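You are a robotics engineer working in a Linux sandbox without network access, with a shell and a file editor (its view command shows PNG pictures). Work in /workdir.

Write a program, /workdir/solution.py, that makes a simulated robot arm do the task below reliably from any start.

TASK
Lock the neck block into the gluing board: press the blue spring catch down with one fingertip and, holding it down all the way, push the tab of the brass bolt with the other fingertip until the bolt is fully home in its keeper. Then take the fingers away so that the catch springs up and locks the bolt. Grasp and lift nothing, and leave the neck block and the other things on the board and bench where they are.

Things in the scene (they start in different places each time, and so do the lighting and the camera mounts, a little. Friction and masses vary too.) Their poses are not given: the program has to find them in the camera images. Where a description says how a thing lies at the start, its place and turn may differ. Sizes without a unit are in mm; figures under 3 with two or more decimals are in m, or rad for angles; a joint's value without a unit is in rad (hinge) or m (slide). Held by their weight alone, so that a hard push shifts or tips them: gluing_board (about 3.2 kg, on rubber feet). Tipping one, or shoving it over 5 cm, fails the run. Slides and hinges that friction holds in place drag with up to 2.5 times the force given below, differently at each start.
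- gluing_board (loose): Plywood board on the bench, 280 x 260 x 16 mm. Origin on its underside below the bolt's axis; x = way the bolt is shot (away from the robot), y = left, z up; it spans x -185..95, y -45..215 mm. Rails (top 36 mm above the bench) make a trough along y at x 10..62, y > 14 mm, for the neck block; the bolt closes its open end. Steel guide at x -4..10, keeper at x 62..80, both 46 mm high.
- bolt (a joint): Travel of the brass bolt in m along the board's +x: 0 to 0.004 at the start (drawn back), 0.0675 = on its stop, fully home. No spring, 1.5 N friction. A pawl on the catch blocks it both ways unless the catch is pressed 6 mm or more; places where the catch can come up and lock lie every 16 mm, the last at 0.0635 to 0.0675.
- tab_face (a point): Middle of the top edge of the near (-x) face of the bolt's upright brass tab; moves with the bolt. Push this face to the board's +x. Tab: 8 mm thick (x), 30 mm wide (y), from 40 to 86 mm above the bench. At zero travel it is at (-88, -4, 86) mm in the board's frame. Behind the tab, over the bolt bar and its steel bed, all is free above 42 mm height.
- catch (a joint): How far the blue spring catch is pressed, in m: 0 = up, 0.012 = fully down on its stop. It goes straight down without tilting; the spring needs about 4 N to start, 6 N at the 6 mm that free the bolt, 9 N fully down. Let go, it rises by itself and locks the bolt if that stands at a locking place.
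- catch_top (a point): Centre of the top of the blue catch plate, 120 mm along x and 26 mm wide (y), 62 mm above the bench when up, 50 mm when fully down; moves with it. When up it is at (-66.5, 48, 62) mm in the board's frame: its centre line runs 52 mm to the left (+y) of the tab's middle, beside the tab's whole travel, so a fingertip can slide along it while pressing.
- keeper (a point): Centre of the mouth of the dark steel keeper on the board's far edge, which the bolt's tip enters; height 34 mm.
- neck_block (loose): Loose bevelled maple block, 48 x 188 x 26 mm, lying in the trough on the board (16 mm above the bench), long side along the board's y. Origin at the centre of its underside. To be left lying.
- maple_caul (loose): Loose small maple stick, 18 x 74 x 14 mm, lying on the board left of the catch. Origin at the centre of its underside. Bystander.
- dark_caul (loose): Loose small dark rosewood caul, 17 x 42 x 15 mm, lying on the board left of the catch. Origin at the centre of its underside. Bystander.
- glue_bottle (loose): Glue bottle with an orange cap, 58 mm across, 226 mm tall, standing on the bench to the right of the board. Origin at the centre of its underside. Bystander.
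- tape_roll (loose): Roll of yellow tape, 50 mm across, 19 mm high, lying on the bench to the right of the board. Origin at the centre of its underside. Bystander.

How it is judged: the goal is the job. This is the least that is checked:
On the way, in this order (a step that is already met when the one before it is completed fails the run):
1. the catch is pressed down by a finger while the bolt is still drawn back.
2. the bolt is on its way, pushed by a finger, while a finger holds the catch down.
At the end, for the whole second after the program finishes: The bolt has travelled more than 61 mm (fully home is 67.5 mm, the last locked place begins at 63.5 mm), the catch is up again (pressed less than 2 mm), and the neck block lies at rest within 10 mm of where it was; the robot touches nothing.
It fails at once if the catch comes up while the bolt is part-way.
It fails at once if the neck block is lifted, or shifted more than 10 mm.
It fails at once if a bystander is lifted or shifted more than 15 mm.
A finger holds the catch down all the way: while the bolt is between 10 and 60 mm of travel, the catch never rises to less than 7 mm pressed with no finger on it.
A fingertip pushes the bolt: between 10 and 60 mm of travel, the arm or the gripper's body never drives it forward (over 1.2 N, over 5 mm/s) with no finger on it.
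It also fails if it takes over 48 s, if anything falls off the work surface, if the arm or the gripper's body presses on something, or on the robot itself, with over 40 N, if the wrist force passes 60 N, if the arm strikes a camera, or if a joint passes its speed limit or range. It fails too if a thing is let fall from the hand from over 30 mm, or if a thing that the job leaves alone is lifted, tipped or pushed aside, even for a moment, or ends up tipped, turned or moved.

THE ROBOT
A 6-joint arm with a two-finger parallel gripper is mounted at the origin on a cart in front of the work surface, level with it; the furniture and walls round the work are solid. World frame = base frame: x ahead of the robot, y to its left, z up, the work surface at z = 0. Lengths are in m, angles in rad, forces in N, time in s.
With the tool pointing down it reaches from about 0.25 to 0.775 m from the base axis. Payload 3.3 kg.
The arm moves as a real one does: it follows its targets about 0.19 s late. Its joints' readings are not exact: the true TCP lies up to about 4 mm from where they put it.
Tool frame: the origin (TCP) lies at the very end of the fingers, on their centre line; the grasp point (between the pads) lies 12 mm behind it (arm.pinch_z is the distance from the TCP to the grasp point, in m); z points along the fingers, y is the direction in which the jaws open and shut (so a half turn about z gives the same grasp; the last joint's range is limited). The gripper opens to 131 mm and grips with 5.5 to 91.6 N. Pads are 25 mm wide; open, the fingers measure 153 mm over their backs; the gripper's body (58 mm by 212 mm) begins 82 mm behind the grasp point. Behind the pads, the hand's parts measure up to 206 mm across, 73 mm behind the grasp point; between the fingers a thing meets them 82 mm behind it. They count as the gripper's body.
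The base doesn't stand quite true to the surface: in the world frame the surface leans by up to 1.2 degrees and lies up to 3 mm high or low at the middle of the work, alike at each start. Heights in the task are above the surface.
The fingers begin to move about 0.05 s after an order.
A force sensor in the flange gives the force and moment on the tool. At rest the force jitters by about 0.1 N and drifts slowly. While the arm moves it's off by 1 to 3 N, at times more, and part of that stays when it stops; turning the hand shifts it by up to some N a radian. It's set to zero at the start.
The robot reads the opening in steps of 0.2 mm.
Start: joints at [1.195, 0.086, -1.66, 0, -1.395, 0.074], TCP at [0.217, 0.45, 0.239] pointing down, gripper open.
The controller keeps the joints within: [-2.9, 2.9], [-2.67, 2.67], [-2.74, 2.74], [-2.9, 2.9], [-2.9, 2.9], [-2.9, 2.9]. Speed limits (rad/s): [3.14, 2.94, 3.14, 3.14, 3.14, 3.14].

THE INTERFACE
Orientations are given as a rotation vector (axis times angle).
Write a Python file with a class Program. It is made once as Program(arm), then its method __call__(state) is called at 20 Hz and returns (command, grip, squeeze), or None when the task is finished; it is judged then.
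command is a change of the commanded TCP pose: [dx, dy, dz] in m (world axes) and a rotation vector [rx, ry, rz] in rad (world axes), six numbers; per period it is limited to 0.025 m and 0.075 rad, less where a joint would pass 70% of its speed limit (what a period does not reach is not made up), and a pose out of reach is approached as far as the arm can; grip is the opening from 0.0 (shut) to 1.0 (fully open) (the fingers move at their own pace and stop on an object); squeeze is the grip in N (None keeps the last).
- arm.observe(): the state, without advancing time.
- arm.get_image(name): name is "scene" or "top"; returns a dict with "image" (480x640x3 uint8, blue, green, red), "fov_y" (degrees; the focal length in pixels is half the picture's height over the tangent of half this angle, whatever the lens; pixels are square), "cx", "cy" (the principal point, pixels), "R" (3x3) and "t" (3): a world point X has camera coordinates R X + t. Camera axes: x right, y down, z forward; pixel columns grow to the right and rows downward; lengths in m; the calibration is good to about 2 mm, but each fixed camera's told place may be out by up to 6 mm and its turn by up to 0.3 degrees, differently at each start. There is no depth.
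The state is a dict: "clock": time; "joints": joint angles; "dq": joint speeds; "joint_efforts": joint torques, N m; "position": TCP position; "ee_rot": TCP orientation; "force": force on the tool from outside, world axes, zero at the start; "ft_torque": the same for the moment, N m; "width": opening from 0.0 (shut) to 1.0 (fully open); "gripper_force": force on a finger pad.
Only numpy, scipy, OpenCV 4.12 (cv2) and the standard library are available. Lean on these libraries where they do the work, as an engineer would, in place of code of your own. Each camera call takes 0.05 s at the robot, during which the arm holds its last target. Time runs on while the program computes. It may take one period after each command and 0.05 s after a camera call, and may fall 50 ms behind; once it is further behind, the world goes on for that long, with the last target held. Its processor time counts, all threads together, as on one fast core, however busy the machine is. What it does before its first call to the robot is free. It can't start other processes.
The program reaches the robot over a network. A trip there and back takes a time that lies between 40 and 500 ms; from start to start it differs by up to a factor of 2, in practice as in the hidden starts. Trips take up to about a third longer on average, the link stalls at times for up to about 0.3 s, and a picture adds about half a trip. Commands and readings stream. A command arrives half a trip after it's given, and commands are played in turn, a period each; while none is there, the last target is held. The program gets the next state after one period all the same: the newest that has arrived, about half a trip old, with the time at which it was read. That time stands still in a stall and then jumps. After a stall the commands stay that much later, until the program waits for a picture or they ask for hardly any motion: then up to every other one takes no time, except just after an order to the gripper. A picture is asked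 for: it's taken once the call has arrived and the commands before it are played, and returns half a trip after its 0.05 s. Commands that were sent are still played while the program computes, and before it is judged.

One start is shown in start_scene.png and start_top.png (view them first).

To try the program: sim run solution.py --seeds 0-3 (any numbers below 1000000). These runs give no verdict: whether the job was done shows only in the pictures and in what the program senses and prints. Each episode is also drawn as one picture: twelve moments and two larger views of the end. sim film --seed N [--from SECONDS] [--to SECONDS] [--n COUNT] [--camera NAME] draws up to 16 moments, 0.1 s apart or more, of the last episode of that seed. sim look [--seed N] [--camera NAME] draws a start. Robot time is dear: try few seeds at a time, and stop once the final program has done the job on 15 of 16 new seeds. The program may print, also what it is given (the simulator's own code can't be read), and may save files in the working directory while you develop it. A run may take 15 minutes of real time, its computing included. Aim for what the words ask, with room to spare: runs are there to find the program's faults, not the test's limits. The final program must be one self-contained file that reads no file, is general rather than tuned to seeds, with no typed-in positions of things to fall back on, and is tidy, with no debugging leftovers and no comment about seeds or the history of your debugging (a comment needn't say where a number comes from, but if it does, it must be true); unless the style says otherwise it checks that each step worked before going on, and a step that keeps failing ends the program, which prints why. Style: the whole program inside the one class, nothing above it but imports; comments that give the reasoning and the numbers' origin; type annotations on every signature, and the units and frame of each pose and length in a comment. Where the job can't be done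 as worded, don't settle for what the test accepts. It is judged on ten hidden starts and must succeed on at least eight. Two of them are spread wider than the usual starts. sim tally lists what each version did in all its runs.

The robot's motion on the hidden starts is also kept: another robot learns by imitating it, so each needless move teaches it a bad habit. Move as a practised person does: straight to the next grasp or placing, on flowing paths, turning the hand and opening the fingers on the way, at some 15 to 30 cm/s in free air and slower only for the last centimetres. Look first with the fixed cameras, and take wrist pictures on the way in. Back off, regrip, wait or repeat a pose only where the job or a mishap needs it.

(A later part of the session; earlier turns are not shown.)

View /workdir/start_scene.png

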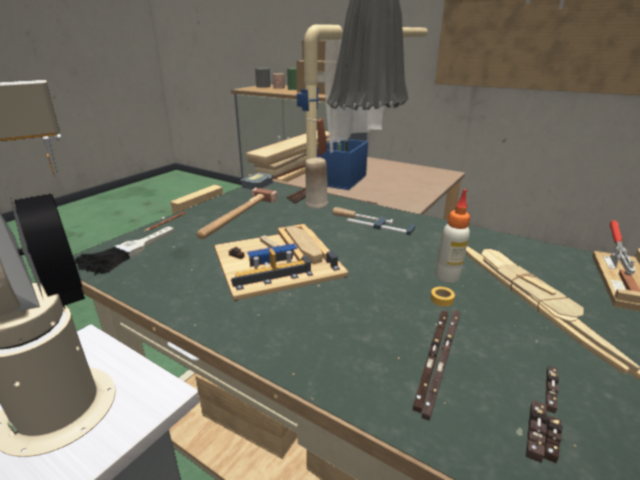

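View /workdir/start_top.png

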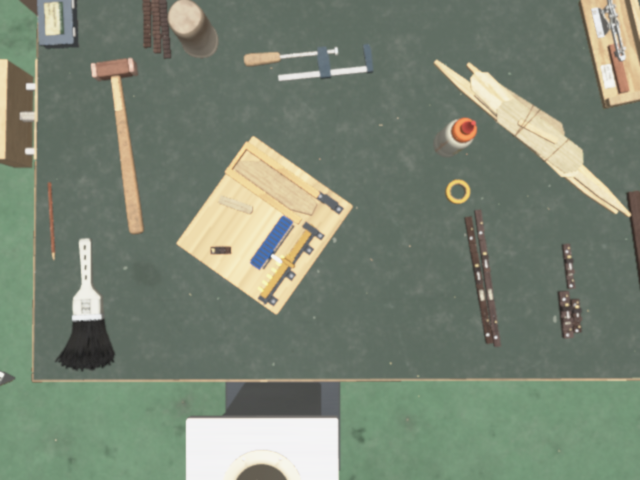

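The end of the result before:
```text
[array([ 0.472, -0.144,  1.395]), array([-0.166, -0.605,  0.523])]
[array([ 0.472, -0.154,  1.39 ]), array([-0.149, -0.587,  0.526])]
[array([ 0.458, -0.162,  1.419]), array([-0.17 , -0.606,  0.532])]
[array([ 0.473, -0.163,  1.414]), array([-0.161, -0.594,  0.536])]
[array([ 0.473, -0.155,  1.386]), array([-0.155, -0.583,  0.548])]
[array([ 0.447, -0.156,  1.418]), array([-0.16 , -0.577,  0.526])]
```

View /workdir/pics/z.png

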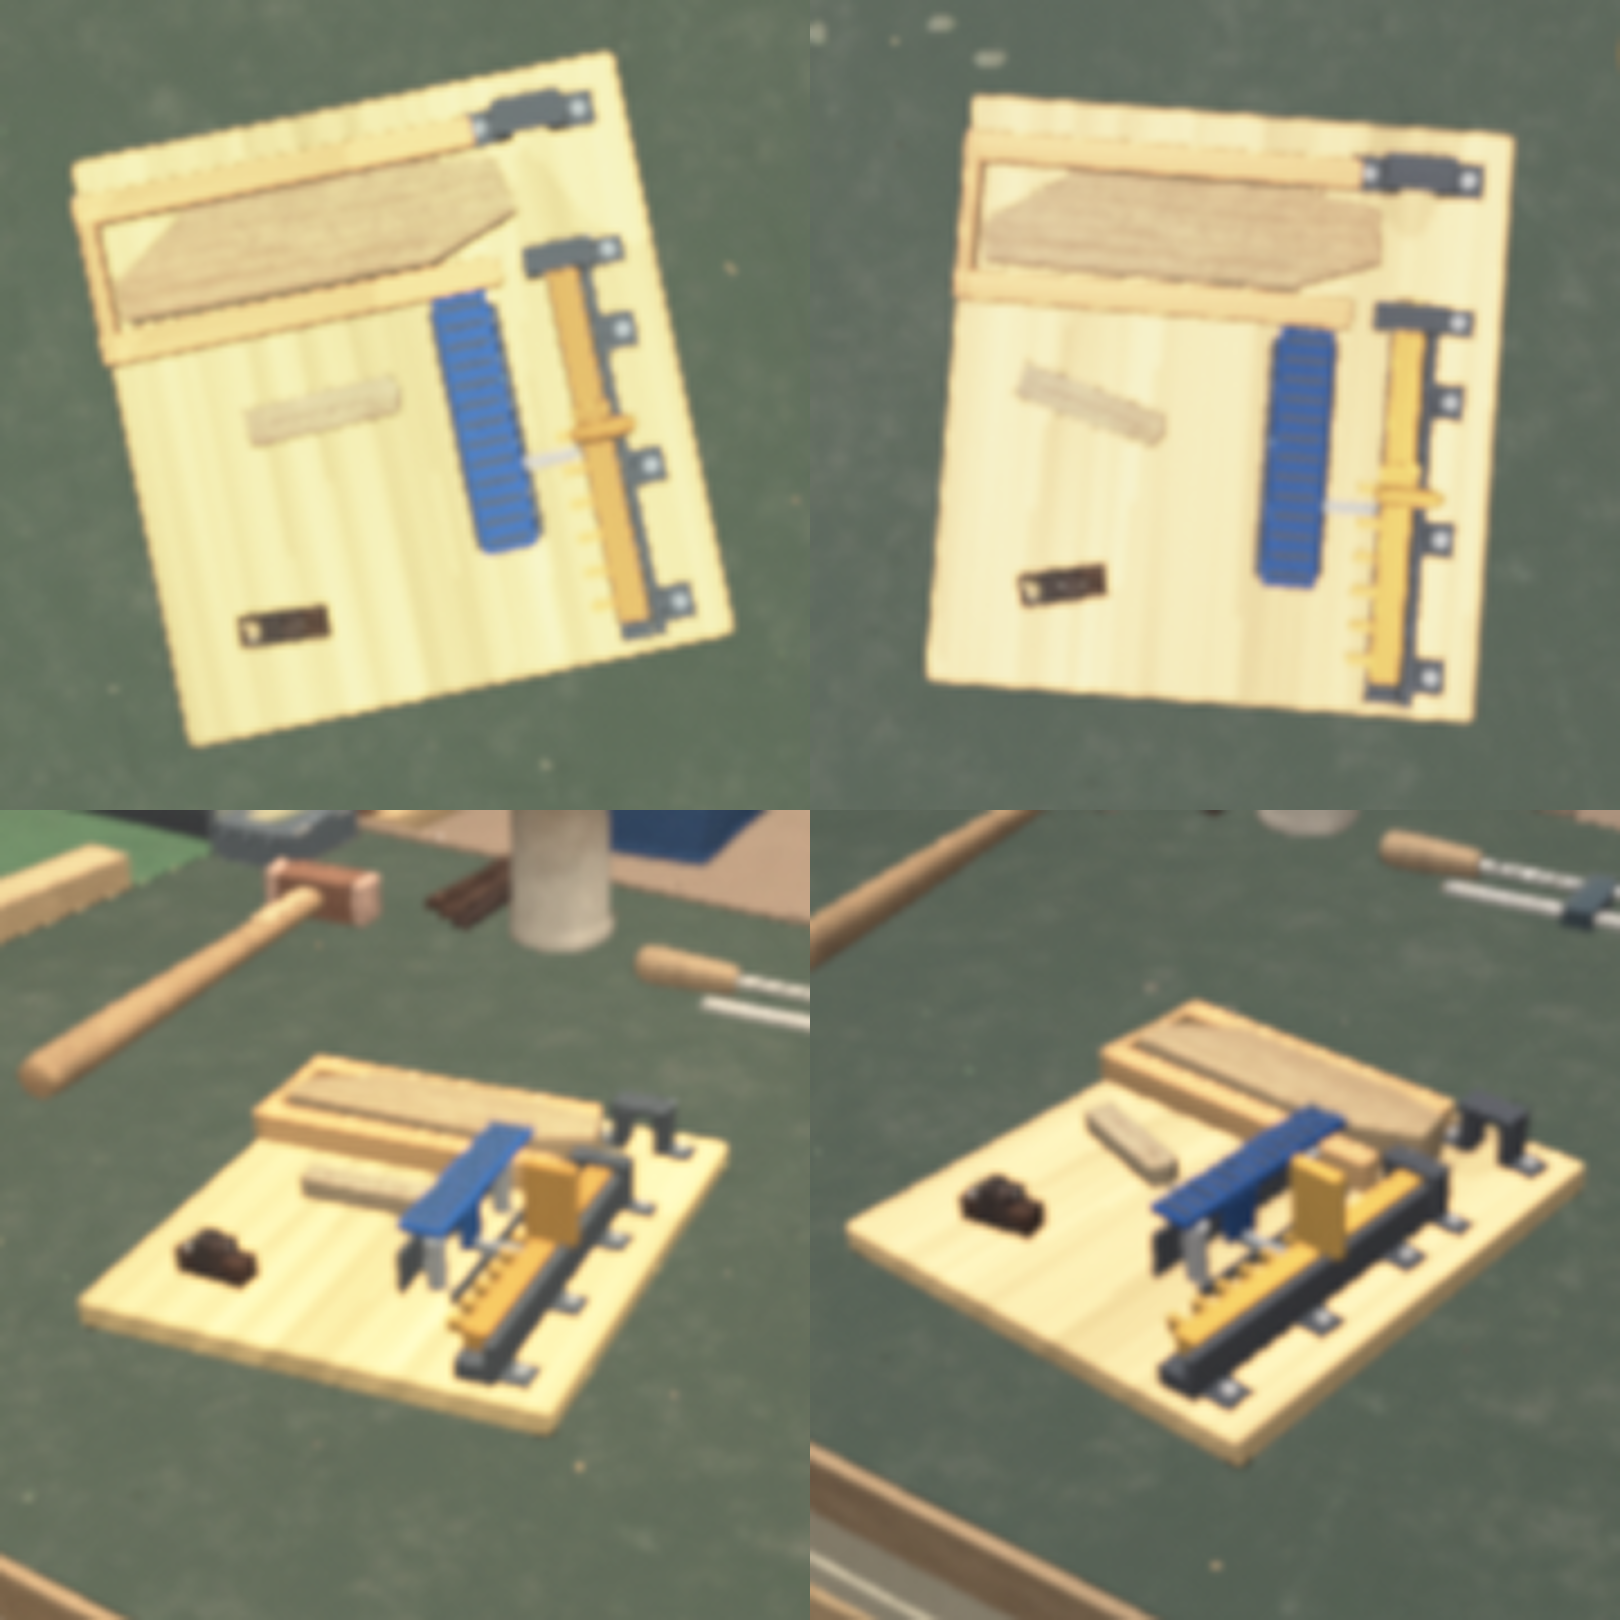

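```bash
cd /workdir; cat > vis.py <<'E'
import pickle,cv2,numpy as np,glob,time
from scipy.optimize import least_squares
from scipy.ndimage import map_coordinates
def foc(c): return 240/np.tan(np.radians(c['fov_y'])/2)
def proj(c,P):
    q=P@c['R'].T+c['t']; return q[...,:2]/q[...,2:]*foc(c)+[c['cx'],c['cy']]
def eye(c): return -c['R'].T@c['t']
def back(c,px,z):
    r=np.c_[(px-[c['cx'],c['cy']])/foc(c),np.ones(len(px))]@c['R']; e=eye(c)
    return e+r*((z-e[2])/r[:,2:])
def tow(p,P):
    c,s=np.cos(p[2]),np.sin(p[2]); return P@np.array([[c,s,0],[-s,c,0],[0,0,1]])+[p[0],p[1],0]
CT=np.array([-.0665,.048,.062])
def guess(c):
    hsv=cv2.cvtColor(c['image'],cv2.COLOR_BGR2HSV)
    m=cv2.inRange(hsv,(98,80,60),(125,255,255))
    out=[]
    for k in cv2.findContours(m,cv2.RETR_EXTERNAL,cv2.CHAIN_APPROX_NONE)[0]:
        if len(k)<40: continue
        (x,y),(a,b),ang=cv2.minAreaRect(back(c,k[:,0].astype(float),.062)[:,:2].astype(np.float32))
        if a<b: a,b,ang=b,a,ang+90
        yaw=(np.radians(ang)+np.pi/2)%np.pi-np.pi/2
        if abs(a-.12)<.02 and abs(b-.026)<.012:
            o=np.array([x,y])-tow([0,0,yaw],CT)[:2]; out.append((np.r_[o,yaw],a,b))
    return out
def fit(c,p,far):
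    im=c['image'].astype(np.float32); w=im[...,2]
    sides=[((-.185,-.035),(-.185,.205),(-1,0)),((-.175,-.045),(.085,-.045),(0,-1)),((-.175,.215),(-.04,.215),(0,1))]
    if far: sides.append(((.095,-.035),(.095,.205),(1,0)))
    for reach in (12,4):
        P=[];Q=[];N=[]
        for a,b,n in sides:
            n=np.r_[n,0]; nw=tow([0,0,p[2]],n)
            z=0 if (eye(c)-tow(p,np.r_[a,0]))@nw>0 else .016
            pts=np.c_[np.linspace(a,b,25),np.full(25,z)]
            u=proj(c,tow(p,pts)); t=u[-1]-u[0]; nn=np.array([t[1],-t[0]])/np.hypot(*t)
            nn*=np.sign(nn@(proj(c,tow(p,pts[0]+.01*n))-u[0]))
            s=np.arange(-reach,reach+.01,.25); g=u[:,None]+s[:,None]*nn
            pr=map_coordinates(w,[g[...,1],g[...,0]],order=1,mode='nearest')
            for i,r in enumerate(pr):
                bench=r[-4:].mean(); on=np.nonzero(r>bench+25)[0]
                if not len(on) or on[-1]<8: continue
                j=on[-1]; half=(bench+r[j-8:j+1].max())/2
                j=np.nonzero(r>half)[0][-1]
                if j>=len(r)-1: continue
                P.append(pts[i]);N.append(nn);Q.append(u[i]+nn*(s[j]+.25*(r[j]-half)/(r[j]-r[j+1])))
        P,Q,N=map(np.array,(P,Q,N))
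        r=least_squares(lambda p:((proj(c,tow(p,P))-Q)*N).sum(1),p,loss='soft_l1',f_scale=.5,x_scale=[1,1,5]);p=r.x
    return p,r.fun,Q
if __name__=='__main__':
  np.set_printoptions(precision=1,suppress=True,linewidth=200)
  T=[];D=[pickle.load(open(f,'rb')) for f in sorted(glob.glob('data/s*.pkl'))]
  # rectified bench images for background registration
  def rect(c):
    X,Y=np.meshgrid(np.arange(.95,.2,-.002),np.arange(.45,-.75,-.002),indexing='ij')
    u=proj(c,np.stack([X,Y,0*X+.006],-1)).astype(np.float32)
    return cv2.remap(cv2.cvtColor(c['image'],cv2.COLOR_BGR2GRAY),u[...,0],u[...,1],cv2.INTER_CUBIC)
  cv2.imwrite('pics/r.png',np.hstack([rect(D[0]['top']),rect(D[0]['scene'])]))
  for d in D:
    t0=time.process_time()
    g=guess(d['top']); p0=g[0][0]
    p1,r1,Q1=fit(d['top'],p0,1); p2,r2,Q2=fit(d['scene'],p1,0)
    print(len(g),np.array(g[0][1:])*1e3,tow(p1,CT)*1e3,np.degrees([p0[2],p1[2],p2[2]]),'blue',(tow(p0,CT)-tow(p1,CT))[:2]*1e3,'scene',(tow(p2,CT)-tow(p1,CT))[:2]*1e3,len(r1),len(r2),'%.2f %.2f %.2f %.2f'%(r1.mean(),r1.std(),r2.mean(),r2.std()),round(time.process_time()-t0,3))
    row=[]
    for n,p,Q in(('top',p1,Q1),('scene',p2,Q2)):
        c=d[n];o=proj(c,tow(p,np.array([-.045,.085,0]))).astype(int)-90
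        im=cv2.resize(c['image'][o[1]:o[1]+180,o[0]:o[0]+180],None,fx=3.5,fy=3.5,interpolation=cv2.INTER_CUBIC)
        f=lambda u:np.round((u-o+.5)*3.5-.5).astype(np.int32)
        for q in Q: cv2.circle(im,tuple(map(int,f(q))),1,(0,0,255),-1)
        for poly in ([[-126.5,35,62],[-6.5,35,62],[-6.5,61,62],[-126.5,61,62]],[[-88,-19,40],[-88,11,40],[-88,11,86],[-88,-19,86]],[[-185,-45,16],[95,-45,16],[95,215,16],[-185,215,16]]):
            cv2.polylines(im,[f(proj(c,tow(p,np.array(poly)/1e3)))],True,(255,0,255))
        row.append(im)
    T.append(np.vstack(row))
  cv2.imwrite('pics/z.png',np.hstack(T[:3]))
E
python3 vis.py
```

View /workdir/pics/z.png

View /workdir/pics/r.png

```text
1 [117.   26.1] [493.2 -44.2  62. ] [-11.  -11.2 -12.2] blue [ 0.5 -2.1] scene [6.6 5. ] 100 75 -0.46 0.20 -0.61 0.59 0.012
1 [115.4  25.8] [517.3 -79.2  62. ] [10.8 10.5 10.2] blue [ 0.6 -1.1] scene [10.9 -2.4] 100 75 -0.34 0.13 -0.23 0.37 0.012
1 [116.5  25.5] [ 447.7 -164.9   62. ] [-6.1 -6.4 -6.8] blue [ 0.6 -1.1] scene [-3.4  5.2] 100 75 -0.45 0.21 -0.37 0.42 0.011
1 [116.9  25.9] [ 537.2 -148.9   62. ] [-17.9 -18.3 -17.6] blue [ 0.4 -1.1] scene [ 9.2 12.3] 100 75 -0.36 0.15 0.21 0.54 0.011
1 [115.9  26.4] [535.6 -38.   62. ] [-7.6 -8.  -7.3] blue [ 0.4 -2.2] scene [8.2 4.9] 100 75 -0.26 0.13 0.00 0.35 0.011
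1 [116.2  26.2] [458.1  74.1  62. ] [-23.3 -23.9 -23.9] blue [-0.8 -2.8] scene [6.8 7.2] 100 69 -0.38 0.17 -0.35 0.47 0.012
```

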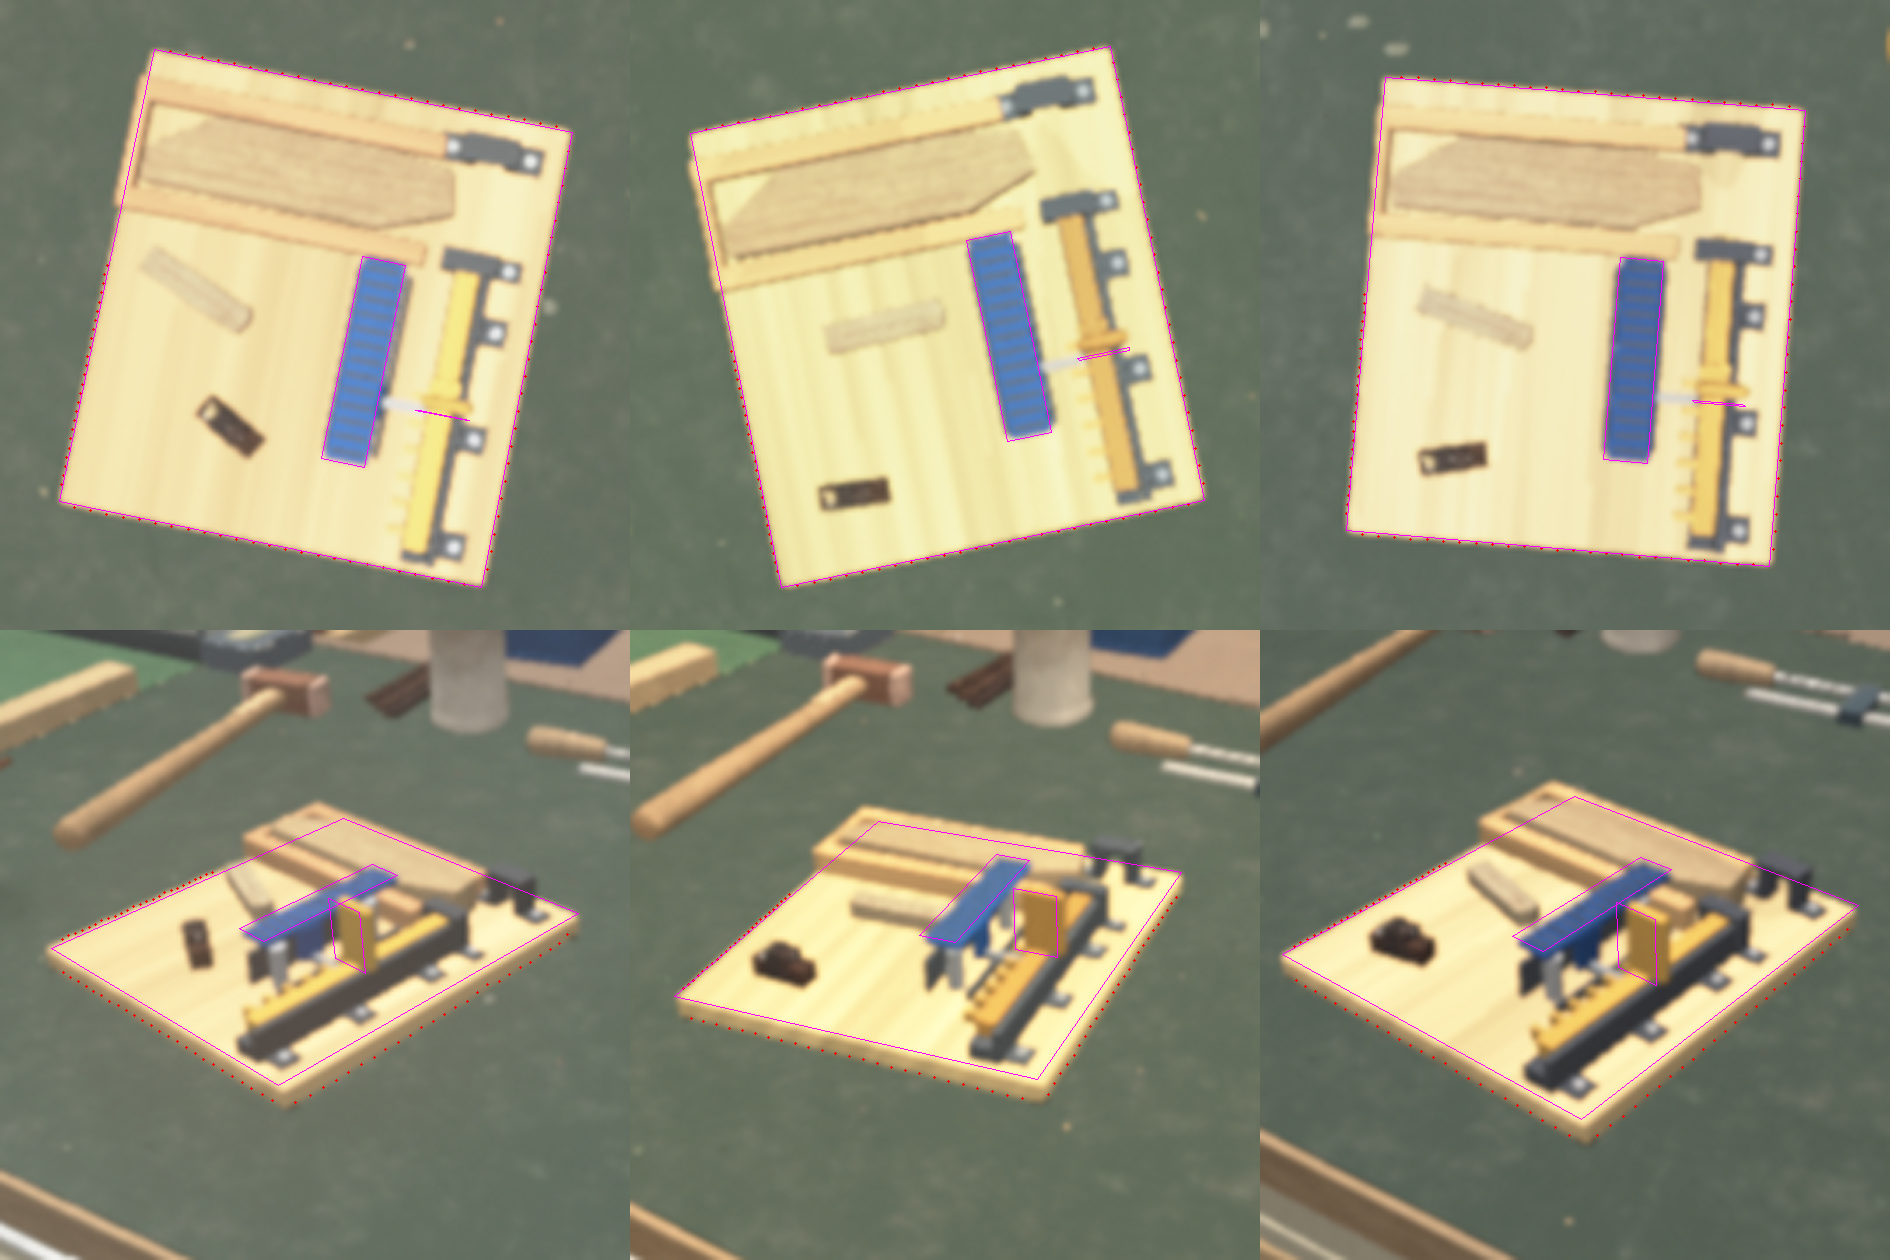

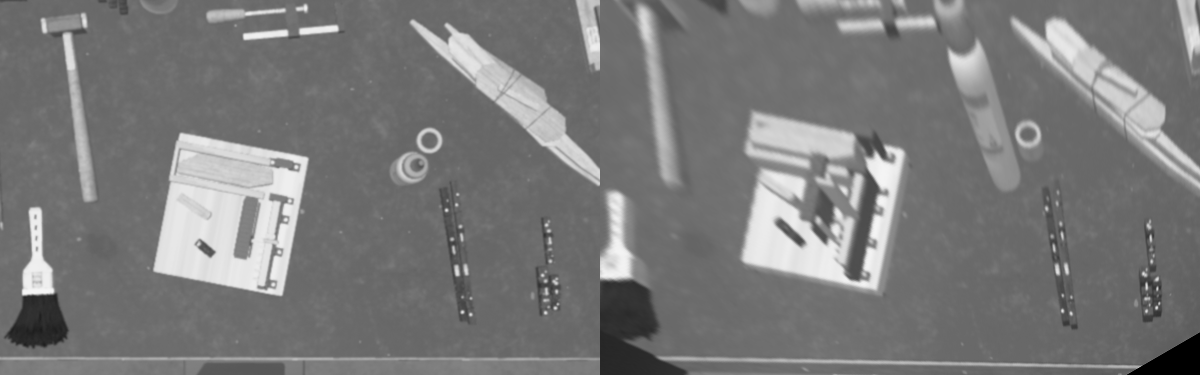

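```bash
cd /workdir; sed -i 's/w=im\[...,2\]/w=im[...,2]/; s|half=(bench+r\[j-8:j+1\].max())/2|half=np.sqrt((bench**2+r[j-8:j+1].max()**2)/2)|' vis.py; cat > bg.py <<'E'
from vis import *
np.set_printoptions(precision=1,suppress=True,linewidth=200)
F=sorted(glob.glob('data/s*.pkl'));D=[pickle.load(open(f,'rb')) for f in F]
X,Y=np.meshgrid(np.arange(.95,.2,-.002),np.arange(.45,-.75,-.002),indexing='ij')
def rect(c):
    u=proj(c,np.stack([X,Y,0*X+.006],-1)).astype(np.float32)
    return cv2.remap(cv2.cvtColor(c['image'],cv2.COLOR_BGR2GRAY),u[...,0],u[...,1],cv2.INTER_CUBIC).astype(np.float32)
M=(~((X>.27)&(X<.83)&(Y<.31)&(Y>-.52))).astype(np.uint8)
E=[]
for d in D:
    W=cv2.findTransformECC(rect(D[0]['top']),rect(d['top']),np.eye(2,3,dtype=np.float32),cv2.MOTION_TRANSLATION,(3,100,1e-6),M,15)[1]
    W=cv2.findTransformECC(rect(D[0]['top']),rect(d['top']),W,cv2.MOTION_AFFINE,(3,100,1e-6),M,3)[1]
    c=np.array([260,225.]); e=W@np.r_[c,1]-c; E.append(-e[::-1]*2)
E=np.array(E);E-=E.mean(0)
A=[]
for d,e in zip(D,E):
    p1,r1,_=fit(d['top'],guess(d['top'])[0][0],1); p2,r2,_=fit(d['scene'],p1,0)
    m=np.array([-.0665,.048,.016]);a=tow(p1,m);b=tow(p2,m)
    H=np.diag([0,0,1/.003**2]);g=H@a
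    for n,q in(('top',a),('scene',b)):
        r=q-eye(d[n]);L=np.linalg.norm(r);r/=L;w=(np.eye(3)-np.outer(r,r))/((.003)**2+(L*.0026)**2);H+=w;g+=w@q
    f=np.linalg.solve(H,g);tr=a[:2]*1e3-e
    print('top err',e,'scene err',b[:2]*1e3-tr,'fused',f[:2]*1e3-tr,'z %.1f'%(f[2]*1e3-16),np.degrees(p2[2]-p1[2]).round(2),r1.mean().round(2),r2.mean().round(2));A.append(np.r_[e,b[:2]*1e3-tr,f[:2]*1e3-tr])
print(np.mean(A,0),np.std(A,0))
E
python3 bg.py
```

```text
top err [ 3.5 -0.9] scene err [10.5  4.4] fused [ 5.  -0.1] z 1.2 -1.12 -0.3 -0.52
top err [-4.1  6.1] scene err [7.3 3.9] fused [0.1 3. ] z 1.1 -0.21 -0.16 -0.12
top err [5.  0.7] scene err [2.  5.9] fused [3.  3.7] z 0.1 -0.48 -0.27 -0.25
top err [-0.4 -7.6] scene err [9.7 4.7] fused [ 0.8 -3.5] z 2.1 0.71 -0.18 0.34
top err [-4.2  3. ] scene err [4.6 8. ] fused [-2.2  3.5] z 1.4 0.73 -0.08 0.15
top err [ 0.2 -1.3] scene err [7.7 6.2] fused [ 1.7 -0. ] z 1.4 -0.11 -0.2 -0.3
[0.  0.  7.  5.5 1.4 1.1] [3.5 4.2 2.9 1.4 2.3 2.6]
```

```bash
cd /workdir; python3 - <<'E'
v=open('vis.py').read().split("if __name__")[0].replace(',glob,time','')
open('explore.py','w').write(v+'''
from scipy.spatial.transform import Rotation as Ro
class Program:
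    def __init__(s,arm): s.arm=arm; s.g=s.run(); s.log=[]; s.im=[]; s.ph='a'
    def __call__(s,st):
        s.st=st; r=next(s.g,None)
        s.log.append((s.ph,st,s.p.copy()))
        if r is None: pickle.dump(dict(log=s.log,im=s.im,pose=s.pose),open('/workdir/data/explore.pkl','wb'))
        return r
    def go(s,p,r=np.zeros(3)):
        d=p-s.p; s.p=p.copy(); return np.r_[d,r],.041/.131,40.
    def run(s):
        s.p=s.st['position'].copy()
        d={n:s.arm.get_image(n) for n in('top','scene')}
        p1,r1,_=fit(d['top'],guess(d['top'])[0][0],1); p2,r2,_=fit(d['scene'],p1,0)
        m=np.array([-.0665,.048,.016]);a=tow(p1,m);b=tow(p2,m)
        H=np.diag([0,0,1/.003**2]);g=H@a
        for n,q in(('top',a),('scene',b)):
            r=q-eye(d[n]);L=np.linalg.norm(r);r/=L;w=(np.eye(3)-np.outer(r,r))/((.003)**2+(L*.0026)**2);H+=w;g+=w@q
        f=np.linalg.solve(H,g); p1[:2]+=(f-a)[:2]; s.pose=p1
        ex=tow([0,0,p1[2]],np.array([1.,0,0])); up=np.array([0,0,1.])
        P3=tow(p1,np.array([-.112,.022,.078]));P0=s.p.copy();P2=P3+.1*up;P1=(P0+P3)/2;P1[2]=P0[2]-.03
        u=np.linspace(0,1,200)[:,None];C=(1-u)**3*P0+3*u*(1-u)**2*P1+3*u*u*(1-u)*P2+u**3*P3
        S=np.r_[0,np.cumsum(np.linalg.norm(np.diff(C,axis=0),axis=1))]
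        rv=(Ro.from_euler('xz',[np.pi,p1[2]])*Ro.from_rotvec(s.st['ee_rot']).inv()).as_rotvec()
        x=v=k=0
        while x<S[-1]:
            v=min(v+.6*.05,.28,np.sqrt(.015**2+2*.3*(S[-1]-x)));x=min(x+v*.05,S[-1])
            w=min(1,x/S[-1]/.8);w=w*w*(3-2*w)
            yield s.go(np.array([np.interp(x,S,c) for c in C.T]),rv*(w-k));k=w
        s.ph='d';n=0;f0=None
        while s.p[2]>.04:
            n+=1
            if n==12:f0=s.st['force'].copy()
            if f0 is not None and s.st['force'][2]-f0[2]>13:break
            yield s.go(s.p-up*.0005)
        s.ph='h';p=s.p.copy();p[2]=s.st['position'][2]+.001
        for i in range(14): yield s.go(p)
        s.im+=[s.arm.get_image(n) for n in('top','scene')]
        s.ph='s';q=s.p.copy()
        while (s.p-q)@ex<.092 and -(s.st['force']-f0)@ex<22:
            yield s.go(s.p+ex*(.002 if (s.p-q)@ex<.066 else .0004))
        s.ph='b';p=s.p+ex*((s.st['position']-s.p)@ex-.002)
        for i in range(14): yield s.go(p)
        s.ph='u'
        for i in range(30): yield s.go(s.p+up*min(.0005*(i+1),.005))
        for i in range(8): yield s.go(s.p)
        s.im+=[s.arm.get_image(n) for n in('top','scene')]
''')
E
sim run explore.py --seeds 1; cat > show.py <<'E'
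import pickle,sys,numpy as np,cv2
from scipy.spatial.transform import Rotation as Ro
d=pickle.load(open(sys.argv[1],'rb'));p=d['pose'];R=Ro.from_euler('z',p[2]).as_matrix();o=np.r_[p[:2],0]
f=lambda v,k=1:' '.join('%7.*f'%(k,x) for x in v)
a,b,c=map(int,sys.argv[2:5])
for i,(ph,st,cm) in list(enumerate(d['log']))[a:b:c]:
    print(i,ph,'%.2f'%st['clock'],'|',f((cm-o)@R*1e3),'|',f((st['position']-o)@R*1e3),'|',f(st['force']@R),'|',f(st['ft_torque']@R,3),'%.1f %.1f'%(st['width']*131,st['gripper_force']))
E
python3 show.py data/explore.pkl 0 50 5;python3 show.py data/explore.pkl 50 270 1
```

```text
seed 1: ran (13.25 s)
  peaks (forces smoothed over 0.04 s; joint_speed as a share of its limit): {'wrist_N': 45.06, 'joint_speed': 0.23}
seed 1 drawn, picture: /workdir/pics/film_7_1.png
1 run
0 a 0.00 |  -266.9   626.0   237.9 |  -267.3   627.4   238.1 |     0.0     0.0     0.0 |   0.012   0.005   0.004 131.0 0.0
5 a 0.88 |  -259.5   597.0   235.1 |  -267.3   627.4   238.1 |    -0.0     0.1    -0.1 |  -0.001  -0.008  -0.003 131.0 0.0
10 a 1.12 |  -243.7   535.3   228.8 |  -266.1   621.2   237.2 |     0.2     1.5    -0.3 |   0.053   0.030   0.002 86.6 0.0
15 a 1.38 |  -226.4   467.9   221.7 |  -255.5   581.9   233.9 |     1.5     1.9     1.1 |   0.076   0.006   0.002 42.1 0.0
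20 a 1.62 |  -209.1   400.5   213.9 |  -239.9   522.3   228.3 |    -1.0     1.8    -1.0 |  -0.003  -0.001   0.003 41.0 0.0
25 a 1.88 |  -191.8   333.3   205.1 |  -222.1   453.3   220.9 |    -1.4     1.6     2.2 |   0.006  -0.008   0.000 41.0 0.0
30 a 2.12 |  -174.6   266.2   194.7 |  -205.5   388.4   213.2 |    -2.6     2.3     0.2 |  -0.004   0.003   0.030 41.0 0.0
35 a 2.37 |  -157.6   199.6   181.8 |  -188.9   323.8   204.5 |    -1.9     0.7     0.4 |   0.007   0.025  -0.002 41.0 0.0
40 a 2.63 |  -140.7   133.8   164.7 |  -171.1   252.6   194.6 |    -3.2     0.7     1.4 |   0.018   0.005  -0.006 41.0 0.0
45 a 2.88 |  -125.2    73.5   140.7 |  -156.3   186.4   179.1 |    -5.3     1.4     0.5 |   0.004   0.008  -0.017 41.0 0.0
50 a 3.13 |  -115.4    35.1   111.8 |  -139.5   121.7   161.0 |    -5.5     0.9     1.3 |  -0.002   0.009   0.003 41.0 0.0
51 a 3.18 |  -114.2    30.7   105.8 |  -136.3   109.3   156.5 |    -4.8     0.2    -0.2 |  -0.015   0.018  -0.018 41.0 0.0
52 a 3.23 |  -113.4    27.3   100.1 |  -133.3    97.4   151.8 |    -3.5     0.4    -1.7 |  -0.016   0.028  -0.011 41.0 0.0
53 a 3.28 |  -112.8    25.0    94.7 |  -130.5    86.2   146.7 |    -3.6     0.8    -0.5 |  -0.043   0.026  -0.021 41.0 0.0
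54 a 3.33 |  -112.4    23.5    89.8 |  -127.9    75.8   141.5 |    -5.9     0.6    -1.3 |  -0.017   0.027  -0.026 41.0 0.0
55 a 3.38 |  -112.2    22.6    85.6 |  -125.5    66.2   136.0 |    -5.2    -1.5    -0.0 |  -0.038   0.006  -0.023 41.0 0.0
56 a 3.43 |  -112.0    22.2    82.2 |  -123.4    57.6   130.4 |    -3.5    -0.4     1.2 |  -0.047   0.002  -0.009 41.0 0.0
57 a 3.48 |  -112.0    22.0    79.6 |  -121.9    51.2   125.6 |    -3.5     0.6     0.4 |  -0.049  -0.001  -0.004 41.0 0.0
58 a 3.53 |  -112.0    22.0    78.0 |  -120.0    43.4   118.7 |    -6.5     0.6    -0.7 |  -0.040   0.024  -0.012 41.0 0.0
59 d 3.58 |  -112.0    22.0    77.5 |  -118.9    38.8   113.8 |    -4.6     0.3    -0.4 |  -0.055   0.015   0.008 41.0 0.0
60 d 3.63 |  -112.0    22.0    77.0 |  -117.2    33.4   107.1 |    -4.2    -0.3    -1.4 |  -0.041   0.026  -0.008 41.0 0.0
61 d 3.68 |  -112.0    22.0    76.5 |  -115.9    29.9   101.5 |    -4.8     0.4    -1.8 |  -0.038   0.014  -0.014 41.0 0.0
62 d 3.73 |  -112.0    22.0    76.0 |  -114.8    27.4    96.2 |    -3.7     0.5    -0.7 |  -0.016   0.012  -0.005 41.0 0.0
63 d 3.78 |  -112.0    22.0    75.5 |  -113.9    25.6    91.5 |    -4.0     1.1    -0.2 |  -0.028   0.023   0.000 41.0 0.0
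64 d 3.83 |  -112.0    22.0    75.0 |  -113.0    24.3    87.6 |    -4.7     0.6    -1.1 |  -0.008   0.022  -0.021 41.0 0.0
65 d 3.88 |  -112.0    22.0    74.5 |  -112.2    23.4    84.8 |    -4.7     0.2    -0.0 |  -0.007   0.007  -0.014 41.0 0.0
66 d 3.93 |  -112.0    22.0    74.0 |  -111.4    22.8    82.8 |    -4.7     0.7    -0.7 |  -0.007   0.006  -0.004 41.0 0.0
67 d 3.98 |  -112.0    22.0    73.5 |  -110.9    22.5    81.6 |    -5.2     0.7    -0.6 |   0.004   0.033  -0.019 41.0 0.0
68 d 4.03 |  -112.0    22.0    73.0 |  -110.3    22.1    80.6 |    -5.0     1.2    -0.3 |   0.011   0.012   0.003 41.0 0.0
69 d 4.08 |  -112.0    22.0    72.5 |  -109.9    21.9    79.9 |    -4.5     1.1    -0.2 |   0.000   0.014  -0.012 41.0 0.0
70 d 4.13 |  -112.0    22.0    72.0 |  -109.9    21.8    79.2 |    -4.2     0.6    -0.1 |   0.006   0.019  -0.021 41.0 0.0
71 d 4.17 |  -112.0    22.0    71.5 |  -110.1    21.8    78.5 |    -4.4     0.7     0.2 |   0.009   0.026  -0.008 41.0 0.0
72 d 4.22 |  -112.0    22.0    71.0 |  -110.5    21.9    77.5 |    -4.4     0.2    -0.6 |   0.014   0.028  -0.007 41.0 0.0
73 d 4.28 |  -112.0    22.0    70.5 |  -110.9    22.0    76.5 |    -4.7     0.9    -0.1 |   0.003   0.053  -0.013 41.0 0.0
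74 d 4.33 |  -112.0    22.0    70.0 |  -111.2    22.0    75.7 |    -5.0     0.7     0.4 |   0.013   0.032  -0.011 41.0 0.0
75 d 4.38 |  -112.0    22.0    69.5 |  -111.3    22.1    75.1 |    -4.9     0.8     0.2 |   0.017   0.033  -0.017 41.0 0.0
76 d 4.43 |  -112.0    22.0    69.0 |  -111.5    22.1    74.3 |    -5.0     0.3    -0.1 |   0.008   0.036  -0.004 41.0 0.0
77 d 4.47 |  -112.0    22.0    68.5 |  -111.6    22.1    73.8 |    -5.0     0.1    -0.1 |   0.015   0.031  -0.023 41.0 0.0
78 d 4.53 |  -112.0    22.0    68.0 |  -111.6    22.1    73.1 |    -4.6     0.2    -0.3 |   0.003   0.036  -0.023 41.0 0.0
79 d 4.58 |  -112.0    22.0    67.5 |  -111.7    22.1    72.6 |    -4.5     0.2     0.3 |   0.006   0.025  -0.023 41.0 0.0
80 d 4.63 |  -112.0    22.0    67.0 |  -111.7    22.1    72.0 |    -4.3     0.2     0.3 |  -0.008   0.024  -0.014 41.0 0.0
81 d 4.68 |  -112.0    22.0    66.5 |  -111.7    22.1    71.5 |    -4.7     0.4     0.1 |   0.012   0.027  -0.021 41.0 0.0
82 d 4.73 |  -112.0    22.0    66.0 |  -111.8    22.1    71.0 |    -4.5     0.5     0.3 |   0.006   0.030  -0.015 41.0 0.0
83 d 4.78 |  -112.0    22.0    65.5 |  -111.8    22.1    70.5 |    -4.5     0.6     0.3 |   0.024   0.015  -0.014 41.0 0.0
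84 d 4.82 |  -112.0    22.0    65.0 |  -111.8    22.1    70.1 |    -4.2     0.8     0.4 |   0.004   0.014  -0.010 41.0 0.0
85 d 4.88 |  -112.0    22.0    64.5 |  -111.8    22.1    69.4 |    -4.3     0.1     0.8 |   0.008  -0.007  -0.013 41.0 0.0
86 d 4.93 |  -112.0    22.0    64.0 |  -111.8    22.1    68.9 |    -4.8     0.2     0.6 |   0.001   0.019  -0.002 41.0 0.0
87 d 4.98 |  -112.0    22.0    63.5 |  -111.8    22.1    68.4 |    -5.0    -0.5     0.9 |  -0.002   0.023  -0.019 41.0 0.0
88 d 5.03 |  -112.0    22.0    63.0 |  -111.8    22.1    68.0 |    -4.4    -0.0     0.6 |   0.011   0.009  -0.001 41.0 0.0
89 d 5.08 |  -112.0    22.0    62.5 |  -111.8    22.1    67.5 |    -4.7     0.4     0.5 |   0.012   0.023  -0.029 41.0 0.0
90 d 5.12 |  -112.0    22.0    62.0 |  -111.8    22.1    67.0 |    -4.1     0.4     1.1 |   0.001   0.008  -0.017 41.0 0.0
91 d 5.18 |  -112.0    22.0    61.5 |  -111.9    22.1    66.4 |    -4.7     1.0     2.8 |   0.081   0.107   0.009 41.0 0.8
92 d 5.22 |  -112.0    22.0    61.0 |  -111.9    22.1    66.1 |    -4.6     1.4     4.3 |   0.159   0.134   0.020 41.0 1.7
93 d 5.28 |  -112.0    22.0    60.5 |  -111.9    22.1    65.7 |    -5.0     1.4     4.5 |   0.204   0.269   0.017 41.0 1.8
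94 d 5.33 |  -112.0    22.0    60.0 |  -111.8    22.1    65.3 |    -5.8     1.7     5.0 |   0.266   0.315   0.024 41.0 1.9
95 d 5.38 |  -112.0    22.0    59.5 |  -111.9    22.1    64.7 |    -5.8     1.4     4.7 |   0.284   0.307   0.015 41.0 2.0
96 d 5.43 |  -112.0    22.0    59.0 |  -111.9    22.1    64.1 |    -5.7     1.0     4.8 |   0.303   0.310   0.009 41.0 2.1
97 d 5.48 |  -112.0    22.0    58.5 |  -111.9    22.1    63.6 |    -5.9     1.6     5.2 |   0.353   0.308   0.012 41.0 2.2
98 d 5.53 |  -112.0    22.0    58.0 |  -111.9    22.1    63.1 |    -5.5     1.4     5.6 |   0.356   0.309   0.011 41.0 2.3
99 d 5.58 |  -112.0    22.0    57.5 |  -111.9    22.1    62.6 |    -5.5     1.5     5.5 |   0.404   0.338   0.005 41.0 2.4
100 d 5.62 |  -112.0    22.0    57.0 |  -111.9    22.1    62.1 |    -6.5     2.1     5.6 |   0.438   0.339   0.022 41.0 2.5
101 d 5.67 |  -112.0    22.0    56.5 |  -111.9    22.1    61.6 |    -6.1     2.2     5.7 |   0.470   0.356   0.021 41.0 2.6
102 d 5.73 |  -112.0    22.0    56.0 |  -111.9    22.1    61.0 |    -6.3     2.4     6.3 |   0.506   0.359   0.021 41.0 2.7
103 d 5.78 |  -112.0    22.0    55.5 |  -111.9    22.1    60.5 |    -6.0     1.8     6.1 |   0.520   0.369   0.005 41.0 2.8
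104 d 5.83 |  -112.0    22.0    55.0 |  -111.9    22.1    60.1 |    -6.2     1.8     6.4 |   0.556   0.359   0.016 41.0 2.9
105 d 5.88 |  -112.0    22.0    54.5 |  -111.9    22.1    59.6 |    -6.5     2.3     6.3 |   0.582   0.383   0.009 41.0 3.0
106 d 5.93 |  -112.0    22.0    54.0 |  -111.9    22.1    59.1 |    -6.4     2.7     6.6 |   0.615   0.373   0.025 41.0 3.1
107 d 5.97 |  -112.0    22.0    53.5 |  -111.9    22.1    58.7 |    -7.3     2.8     6.8 |   0.641   0.403   0.015 41.0 3.2
108 d 6.03 |  -112.0    22.0    53.0 |  -111.9    22.1    58.2 |    -6.7     2.6     6.8 |   0.672   0.397   0.029 41.0 3.3
109 d 6.08 |  -112.0    22.0    52.5 |  -111.9    22.1    57.6 |    -5.9     2.5     7.7 |   0.705   0.407   0.040 41.0 3.4
110 d 6.13 |  -112.0    22.0    52.0 |  -111.9    22.1    57.1 |    -6.2     3.2     7.1 |   0.734   0.430   0.025 41.0 3.5
111 d 6.18 |  -112.0    22.0    51.5 |  -111.9    22.2    56.7 |    -6.7     3.1     7.5 |   0.781   0.428   0.027 41.0 3.6
112 d 6.22 |  -112.0    22.0    51.0 |  -111.9    22.1    56.3 |    -6.8     3.8     7.8 |   0.797   0.421   0.028 41.0 3.7
113 d 6.28 |  -112.0    22.0    50.5 |  -111.9    22.1    55.7 |    -7.1     3.7     7.5 |   0.837   0.443   0.027 41.0 3.8
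114 d 6.33 |  -112.0    22.0    50.0 |  -111.9    22.2    55.2 |    -7.2     4.1     7.6 |   0.864   0.454   0.035 41.0 3.9
115 d 6.38 |  -112.0    22.0    49.5 |  -111.9    22.2    54.7 |    -7.3     3.8     8.0 |   0.902   0.449   0.042 41.0 4.0
116 d 6.42 |  -112.0    22.0    49.0 |  -111.9    22.2    54.3 |    -6.7     3.8     8.6 |   0.807   0.507   0.066 41.0 4.0
117 h 6.48 |  -112.0    22.0    54.9 |  -112.0    22.2    53.9 |    -7.8     3.7    15.3 |   1.132   0.764   0.068 41.0 7.8
118 h 6.53 |  -112.0    22.0    54.9 |  -112.0    22.2    53.7 |    -8.9     4.3    19.8 |   1.350   1.044   0.098 41.0 9.9
119 h 6.58 |  -112.0    22.0    54.9 |  -112.0    22.2    53.6 |   -10.1     4.9    23.2 |   1.552   1.308   0.142 41.0 11.4
120 h 6.63 |  -112.0    22.0    54.9 |  -112.0    22.2    53.5 |   -11.0     5.4    26.8 |   1.768   1.581   0.171 41.0 13.2
121 h 6.67 |  -112.0    22.0    54.9 |  -112.0    22.2    53.4 |   -12.3     5.8    30.2 |   1.951   1.814   0.216 41.0 14.9
122 h 6.73 |  -112.0    22.0    54.9 |  -112.0    22.2    53.2 |   -13.9     6.3    35.1 |   2.214   2.105   0.229 41.0 17.3
123 h 6.78 |  -112.0    22.0    54.9 |  -112.0    22.2    53.1 |   -13.8     6.4    36.2 |   2.240   2.124   0.232 41.0 17.8
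124 h 6.83 |  -112.0    22.0    54.9 |  -112.0    22.2    53.1 |   -13.7     6.4    36.0 |   2.248   2.121   0.233 41.0 17.8
125 h 6.88 |  -112.0    22.0    54.9 |  -112.0    22.2    53.1 |   -13.7     6.6    36.1 |   2.237   2.114   0.235 41.0 17.9
126 h 6.93 |  -112.0    22.0    54.9 |  -112.0    22.2    53.1 |   -13.7     6.6    36.0 |   2.233   2.135   0.229 41.0 17.8
127 h 6.97 |  -112.0    22.0    54.9 |  -112.0    22.2    53.1 |   -12.9     6.1    35.6 |   2.125   1.907   0.213 41.0 17.6
128 h 7.03 |  -112.0    22.0    54.9 |  -112.0    22.2    53.2 |   -11.4     5.5    33.3 |   1.988   1.667   0.186 41.0 16.6
129 h 7.07 |  -112.0    22.0    54.9 |  -112.0    22.2    53.3 |   -11.1     5.2    31.9 |   1.909   1.591   0.153 41.0 15.8
130 h 7.13 |  -112.0    22.0    54.9 |  -112.0    22.2    53.3 |   -10.9     5.1    30.7 |   1.828   1.477   0.147 41.0 15.1
131 s 7.18 |  -110.0    22.0    54.9 |  -112.0    22.2    53.3 |   -10.8     4.8    30.2 |   1.808   1.439   0.137 41.0 15.0
132 s 7.97 |  -108.0    22.0    54.9 |  -112.1    22.2    53.3 |   -10.2     4.7    30.2 |   1.795   1.362   0.132 41.0 14.9
133 s 8.02 |  -106.0    22.0    54.9 |  -112.1    22.2    53.3 |   -10.3     4.7    30.4 |   1.780   1.357   0.138 41.0 14.9
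134 s 8.07 |  -104.0    22.0    54.9 |  -112.1    22.2    53.3 |   -10.2     4.9    30.2 |   1.807   1.349   0.149 41.0 14.9
135 s 8.12 |  -102.0    22.0    54.9 |  -112.1    22.2    53.3 |   -10.5     4.7    30.4 |   1.773   1.361   0.138 41.0 14.9
136 s 8.16 |  -100.0    22.0    54.9 |  -112.1    22.3    53.3 |   -10.2     4.9    30.1 |   1.780   1.372   0.160 41.0 14.9
137 s 8.22 |   -98.0    22.0    54.9 |  -112.1    22.3    53.3 |   -10.3     4.9    30.1 |   1.778   1.359   0.149 41.0 14.9
138 s 8.27 |   -96.0    22.0    54.9 |  -112.0    22.2    53.4 |   -11.3     4.8    27.3 |   1.733   1.463   0.156 41.0 13.7
139 s 8.32 |   -94.0    22.0    54.9 |  -111.8    22.2    53.8 |   -13.3     5.0    19.8 |   1.654   1.937   0.193 41.0 9.5
140 s 8.37 |   -92.0    22.0    54.9 |  -111.8    22.1    53.8 |   -16.6     6.1    20.7 |   1.915   2.626   0.278 41.0 9.9
141 s 8.40 |   -90.0    22.0    54.9 |  -111.8    22.1    53.7 |   -18.8     7.5    24.2 |   2.269   3.249   0.356 41.0 11.8
142 s 8.46 |   -88.0    22.0    54.9 |  -111.7    22.1    53.5 |   -25.5     9.6    30.0 |   2.878   4.647   0.532 41.0 15.0
143 b 8.52 |  -113.5    22.0    54.9 |  -111.5    22.3    53.3 |   -33.1     8.8    36.3 |   2.784   6.255   0.713 41.0 17.9
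144 b 8.57 |  -113.5    22.0    54.9 |  -110.5    22.1    53.2 |   -32.9     5.0    36.4 |   1.983   6.217   0.721 41.0 18.3
145 b 8.62 |  -113.5    22.0    54.9 |  -108.3    21.7    53.3 |   -29.5     3.7    32.4 |   1.417   5.549   0.683 41.0 16.5
146 b 8.67 |  -113.5    22.0    54.9 |  -106.0    21.3    53.4 |   -29.2     2.0    30.1 |   1.123   5.354   0.651 41.0 15.1
147 b 8.72 |  -113.5    22.0    54.9 |  -103.6    20.9    53.5 |   -29.0     1.5    29.9 |   1.019   5.375   0.685 41.0 15.1
148 b 8.76 |  -113.5    22.0    54.9 |  -101.8    20.7    53.4 |   -27.6     1.3    30.1 |   0.967   5.250   0.682 41.0 15.2
149 b 8.81 |  -113.5    22.0    54.9 |  -100.1    20.4    53.5 |   -20.4     0.8    29.0 |   0.850   3.861   0.557 41.0 14.5
150 b 8.87 |  -113.5    22.0    54.9 |  -100.3    20.4    53.6 |    -8.5    -2.3    20.8 |  -0.101   0.808   0.176 41.0 10.1
151 b 8.92 |  -113.5    22.0    54.9 |  -100.7    20.2    53.9 |     4.0    -0.3    10.7 |   0.048  -2.071  -0.226 41.0 5.4
152 b 8.96 |  -113.5    22.0    54.9 |  -102.4    20.3    54.2 |     2.8    -0.3     7.6 |  -0.060  -1.641  -0.198 41.0 4.0
153 b 9.01 |  -113.5    22.0    54.9 |  -105.7    20.9    54.2 |     2.5    -1.0     7.0 |  -0.056  -1.515  -0.190 41.0 4.0
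154 b 9.05 |  -113.5    22.0    54.9 |  -107.6    21.2    54.3 |     3.3    -0.9     7.7 |  -0.058  -1.523  -0.196 41.0 4.0
155 b 9.12 |  -113.5    22.0    54.9 |  -109.1    21.3    54.3 |     2.8    -0.9     8.3 |   0.080  -1.589  -0.221 41.0 4.0
156 b 9.17 |  -113.5    22.0    54.9 |  -109.5    21.3    54.2 |     3.0    -0.9     8.4 |   0.105  -1.623  -0.220 41.0 4.0
157 u 9.22 |  -113.5    22.0    55.4 |  -109.8    21.3    54.2 |     3.4    -0.6     8.8 |   0.097  -1.636  -0.200 41.0 4.0
158 u 9.26 |  -113.5    22.0    56.4 |  -109.9    21.3    54.1 |     3.7    -0.4     8.6 |   0.085  -1.734  -0.223 41.0 4.0
159 u 9.31 |  -113.5    22.0    57.9 |  -109.9    21.3    54.1 |     3.9     0.1     8.3 |   0.148  -1.764  -0.219 41.0 4.0
160 u 9.37 |  -113.5    22.0    59.9 |  -109.9    21.3    54.1 |     4.2    -0.1     8.5 |   0.136  -1.812  -0.214 41.0 4.0
161 u 9.41 |  -113.5    22.0    62.4 |  -109.9    21.3    54.1 |     4.1    -0.0     8.6 |   0.132  -1.816  -0.243 41.0 4.0
162 u 9.46 |  -113.5    22.0    65.4 |  -109.9    21.4    54.1 |     4.0    -0.8     8.1 |   0.014  -1.774  -0.230 41.0 4.0
163 u 9.51 |  -113.5    22.0    68.9 |  -109.9    21.4    54.1 |     3.9    -0.8     8.4 |  -0.001  -1.785  -0.231 41.0 4.0
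164 u 9.57 |  -113.5    22.0    72.9 |  -109.8    21.3    54.2 |     3.4    -0.5     8.5 |   0.045  -1.640  -0.206 41.0 4.0
165 u 9.61 |  -113.5    22.0    77.4 |  -109.8    21.3    54.4 |     2.0     0.3     8.5 |   0.145  -1.359  -0.167 41.0 3.9
166 u 9.67 |  -113.5    22.0    82.4 |  -109.7    21.3    54.8 |    -0.9     1.0     8.0 |   0.407  -0.613  -0.089 41.0 3.9
167 u 9.72 |  -113.5    22.0    87.4 |  -109.8    21.3    55.5 |     1.2     0.4     7.8 |   0.144  -1.185  -0.157 41.0 3.7
168 u 9.77 |  -113.5    22.0    92.4 |  -109.9    21.3    56.6 |     2.3    -0.7     7.8 |  -0.084  -1.492  -0.194 41.0 3.5
169 u 9.81 |  -113.5    22.0    97.4 |  -110.4    21.5    57.8 |     1.3    -2.0     7.1 |  -0.230  -1.259  -0.165 41.0 3.2
170 u 9.86 |  -113.5    22.0   102.4 |  -111.7    21.9    59.5 |     0.6    -1.6     4.9 |  -0.175  -1.076  -0.150 41.0 2.9
171 u 9.92 |  -113.5    22.0   107.4 |  -112.9    22.3    62.2 |    -0.9    -0.6     3.7 |  -0.159  -0.891  -0.123 41.0 2.3
172 u 9.97 |  -113.5    22.0   112.4 |  -113.7    22.5    65.5 |    -1.8    -0.9     1.0 |  -0.137  -0.632  -0.119 41.0 1.7
173 u 10.01 |  -113.5    22.0   117.4 |  -114.8    22.9    68.8 |    -3.7     0.3    -0.3 |  -0.002   0.005  -0.012 41.0 0.0
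174 u 10.07 |  -113.5    22.0   122.4 |  -115.7    23.1    74.3 |    -3.9     0.3    -0.9 |   0.031   0.062  -0.021 41.0 0.0
175 u 10.12 |  -113.5    22.0   127.4 |  -115.2    22.9    79.8 |    -4.4     0.2     0.2 |   0.008   0.041  -0.010 41.0 0.0
176 u 10.17 |  -113.5    22.0   132.4 |  -114.4    22.7    85.6 |    -4.2     0.8     0.9 |   0.005   0.029  -0.017 41.0 0.0
177 u 10.21 |  -113.5    22.0   137.4 |  -113.8    22.5    90.5 |    -4.2    -0.7     0.3 |   0.007   0.035  -0.033 41.0 0.0
178 u 10.26 |  -113.5    22.0   142.4 |  -113.3    22.3    96.2 |    -3.7    -0.3     1.3 |   0.001   0.013  -0.005 41.0 0.0
179 u 10.30 |  -113.5    22.0   147.4 |  -113.1    22.2   100.8 |    -2.8    -0.7    -0.4 |   0.015   0.030  -0.006 41.0 0.0
180 u 10.37 |  -113.5    22.0   152.4 |  -112.9    22.1   107.8 |    -3.9    -0.2     0.4 |   0.003   0.027  -0.024 41.0 0.0
181 u 10.41 |  -113.5    22.0   157.4 |  -112.8    22.1   112.1 |    -4.3    -0.3    -0.3 |   0.004   0.021  -0.029 41.0 0.0
182 u 10.47 |  -113.5    22.0   162.4 |  -112.8    22.1   118.0 |    -3.9     0.4    -0.2 |   0.010   0.020  -0.005 41.0 0.0
183 u 10.52 |  -113.5    22.0   167.4 |  -112.8    22.1   123.1 |    -4.1    -0.6    -0.9 |   0.012   0.019  -0.009 41.0 0.0
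184 u 10.57 |  -113.5    22.0   172.4 |  -112.8    22.1   128.1 |    -4.5     0.5    -1.4 |   0.005   0.044  -0.024 41.0 0.0
185 u 10.62 |  -113.5    22.0   177.4 |  -112.8    22.1   133.2 |    -3.5    -0.2    -1.1 |   0.023   0.029  -0.015 41.0 0.0
186 u 10.66 |  -113.5    22.0   182.4 |  -112.8    22.1   137.4 |    -4.9    -0.2    -0.1 |   0.005   0.043  -0.017 41.0 0.0
187 u 10.72 |  -113.5    22.0   182.4 |  -112.8    22.1   143.2 |    -4.9    -0.3     0.3 |   0.002   0.028   0.000 41.0 0.0
188 u 10.77 |  -113.5    22.0   182.4 |  -112.7    22.1   148.2 |    -5.3     1.1    -0.7 |   0.029   0.028  -0.022 41.0 0.0
189 u 10.82 |  -113.5    22.0   182.4 |  -112.8    22.1   153.2 |    -4.9     1.8    -0.5 |   0.014   0.043  -0.012 41.0 0.0
190 u 10.86 |  -113.5    22.0   182.4 |  -112.7    22.1   157.4 |    -4.4     1.5     0.4 |   0.004   0.026   0.001 41.0 0.0
191 u 10.92 |  -113.5    22.0   182.4 |  -112.7    22.1   163.3 |    -4.0     1.0    -0.2 |   0.012   0.047  -0.011 41.0 0.0
192 u 10.97 |  -113.5    22.0   182.4 |  -112.7    22.1   168.3 |    -4.2     1.0     1.1 |   0.013   0.026   0.008 41.0 0.0
193 u 11.02 |  -113.5    22.0   182.4 |  -112.7    22.0   173.1 |    -4.6     0.5     0.3 |   0.023   0.028  -0.014 41.0 0.0
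194 u 11.06 |  -113.5    22.0   182.4 |  -112.4    21.9   176.5 |    -5.4     0.9     1.0 |   0.001   0.024  -0.018 41.0 0.0
195 u 11.12 |  -113.5    22.0   182.4 |  -112.1    21.8   179.8 |    -4.2     0.3     0.1 |   0.023   0.039   0.001 41.0 0.0
```

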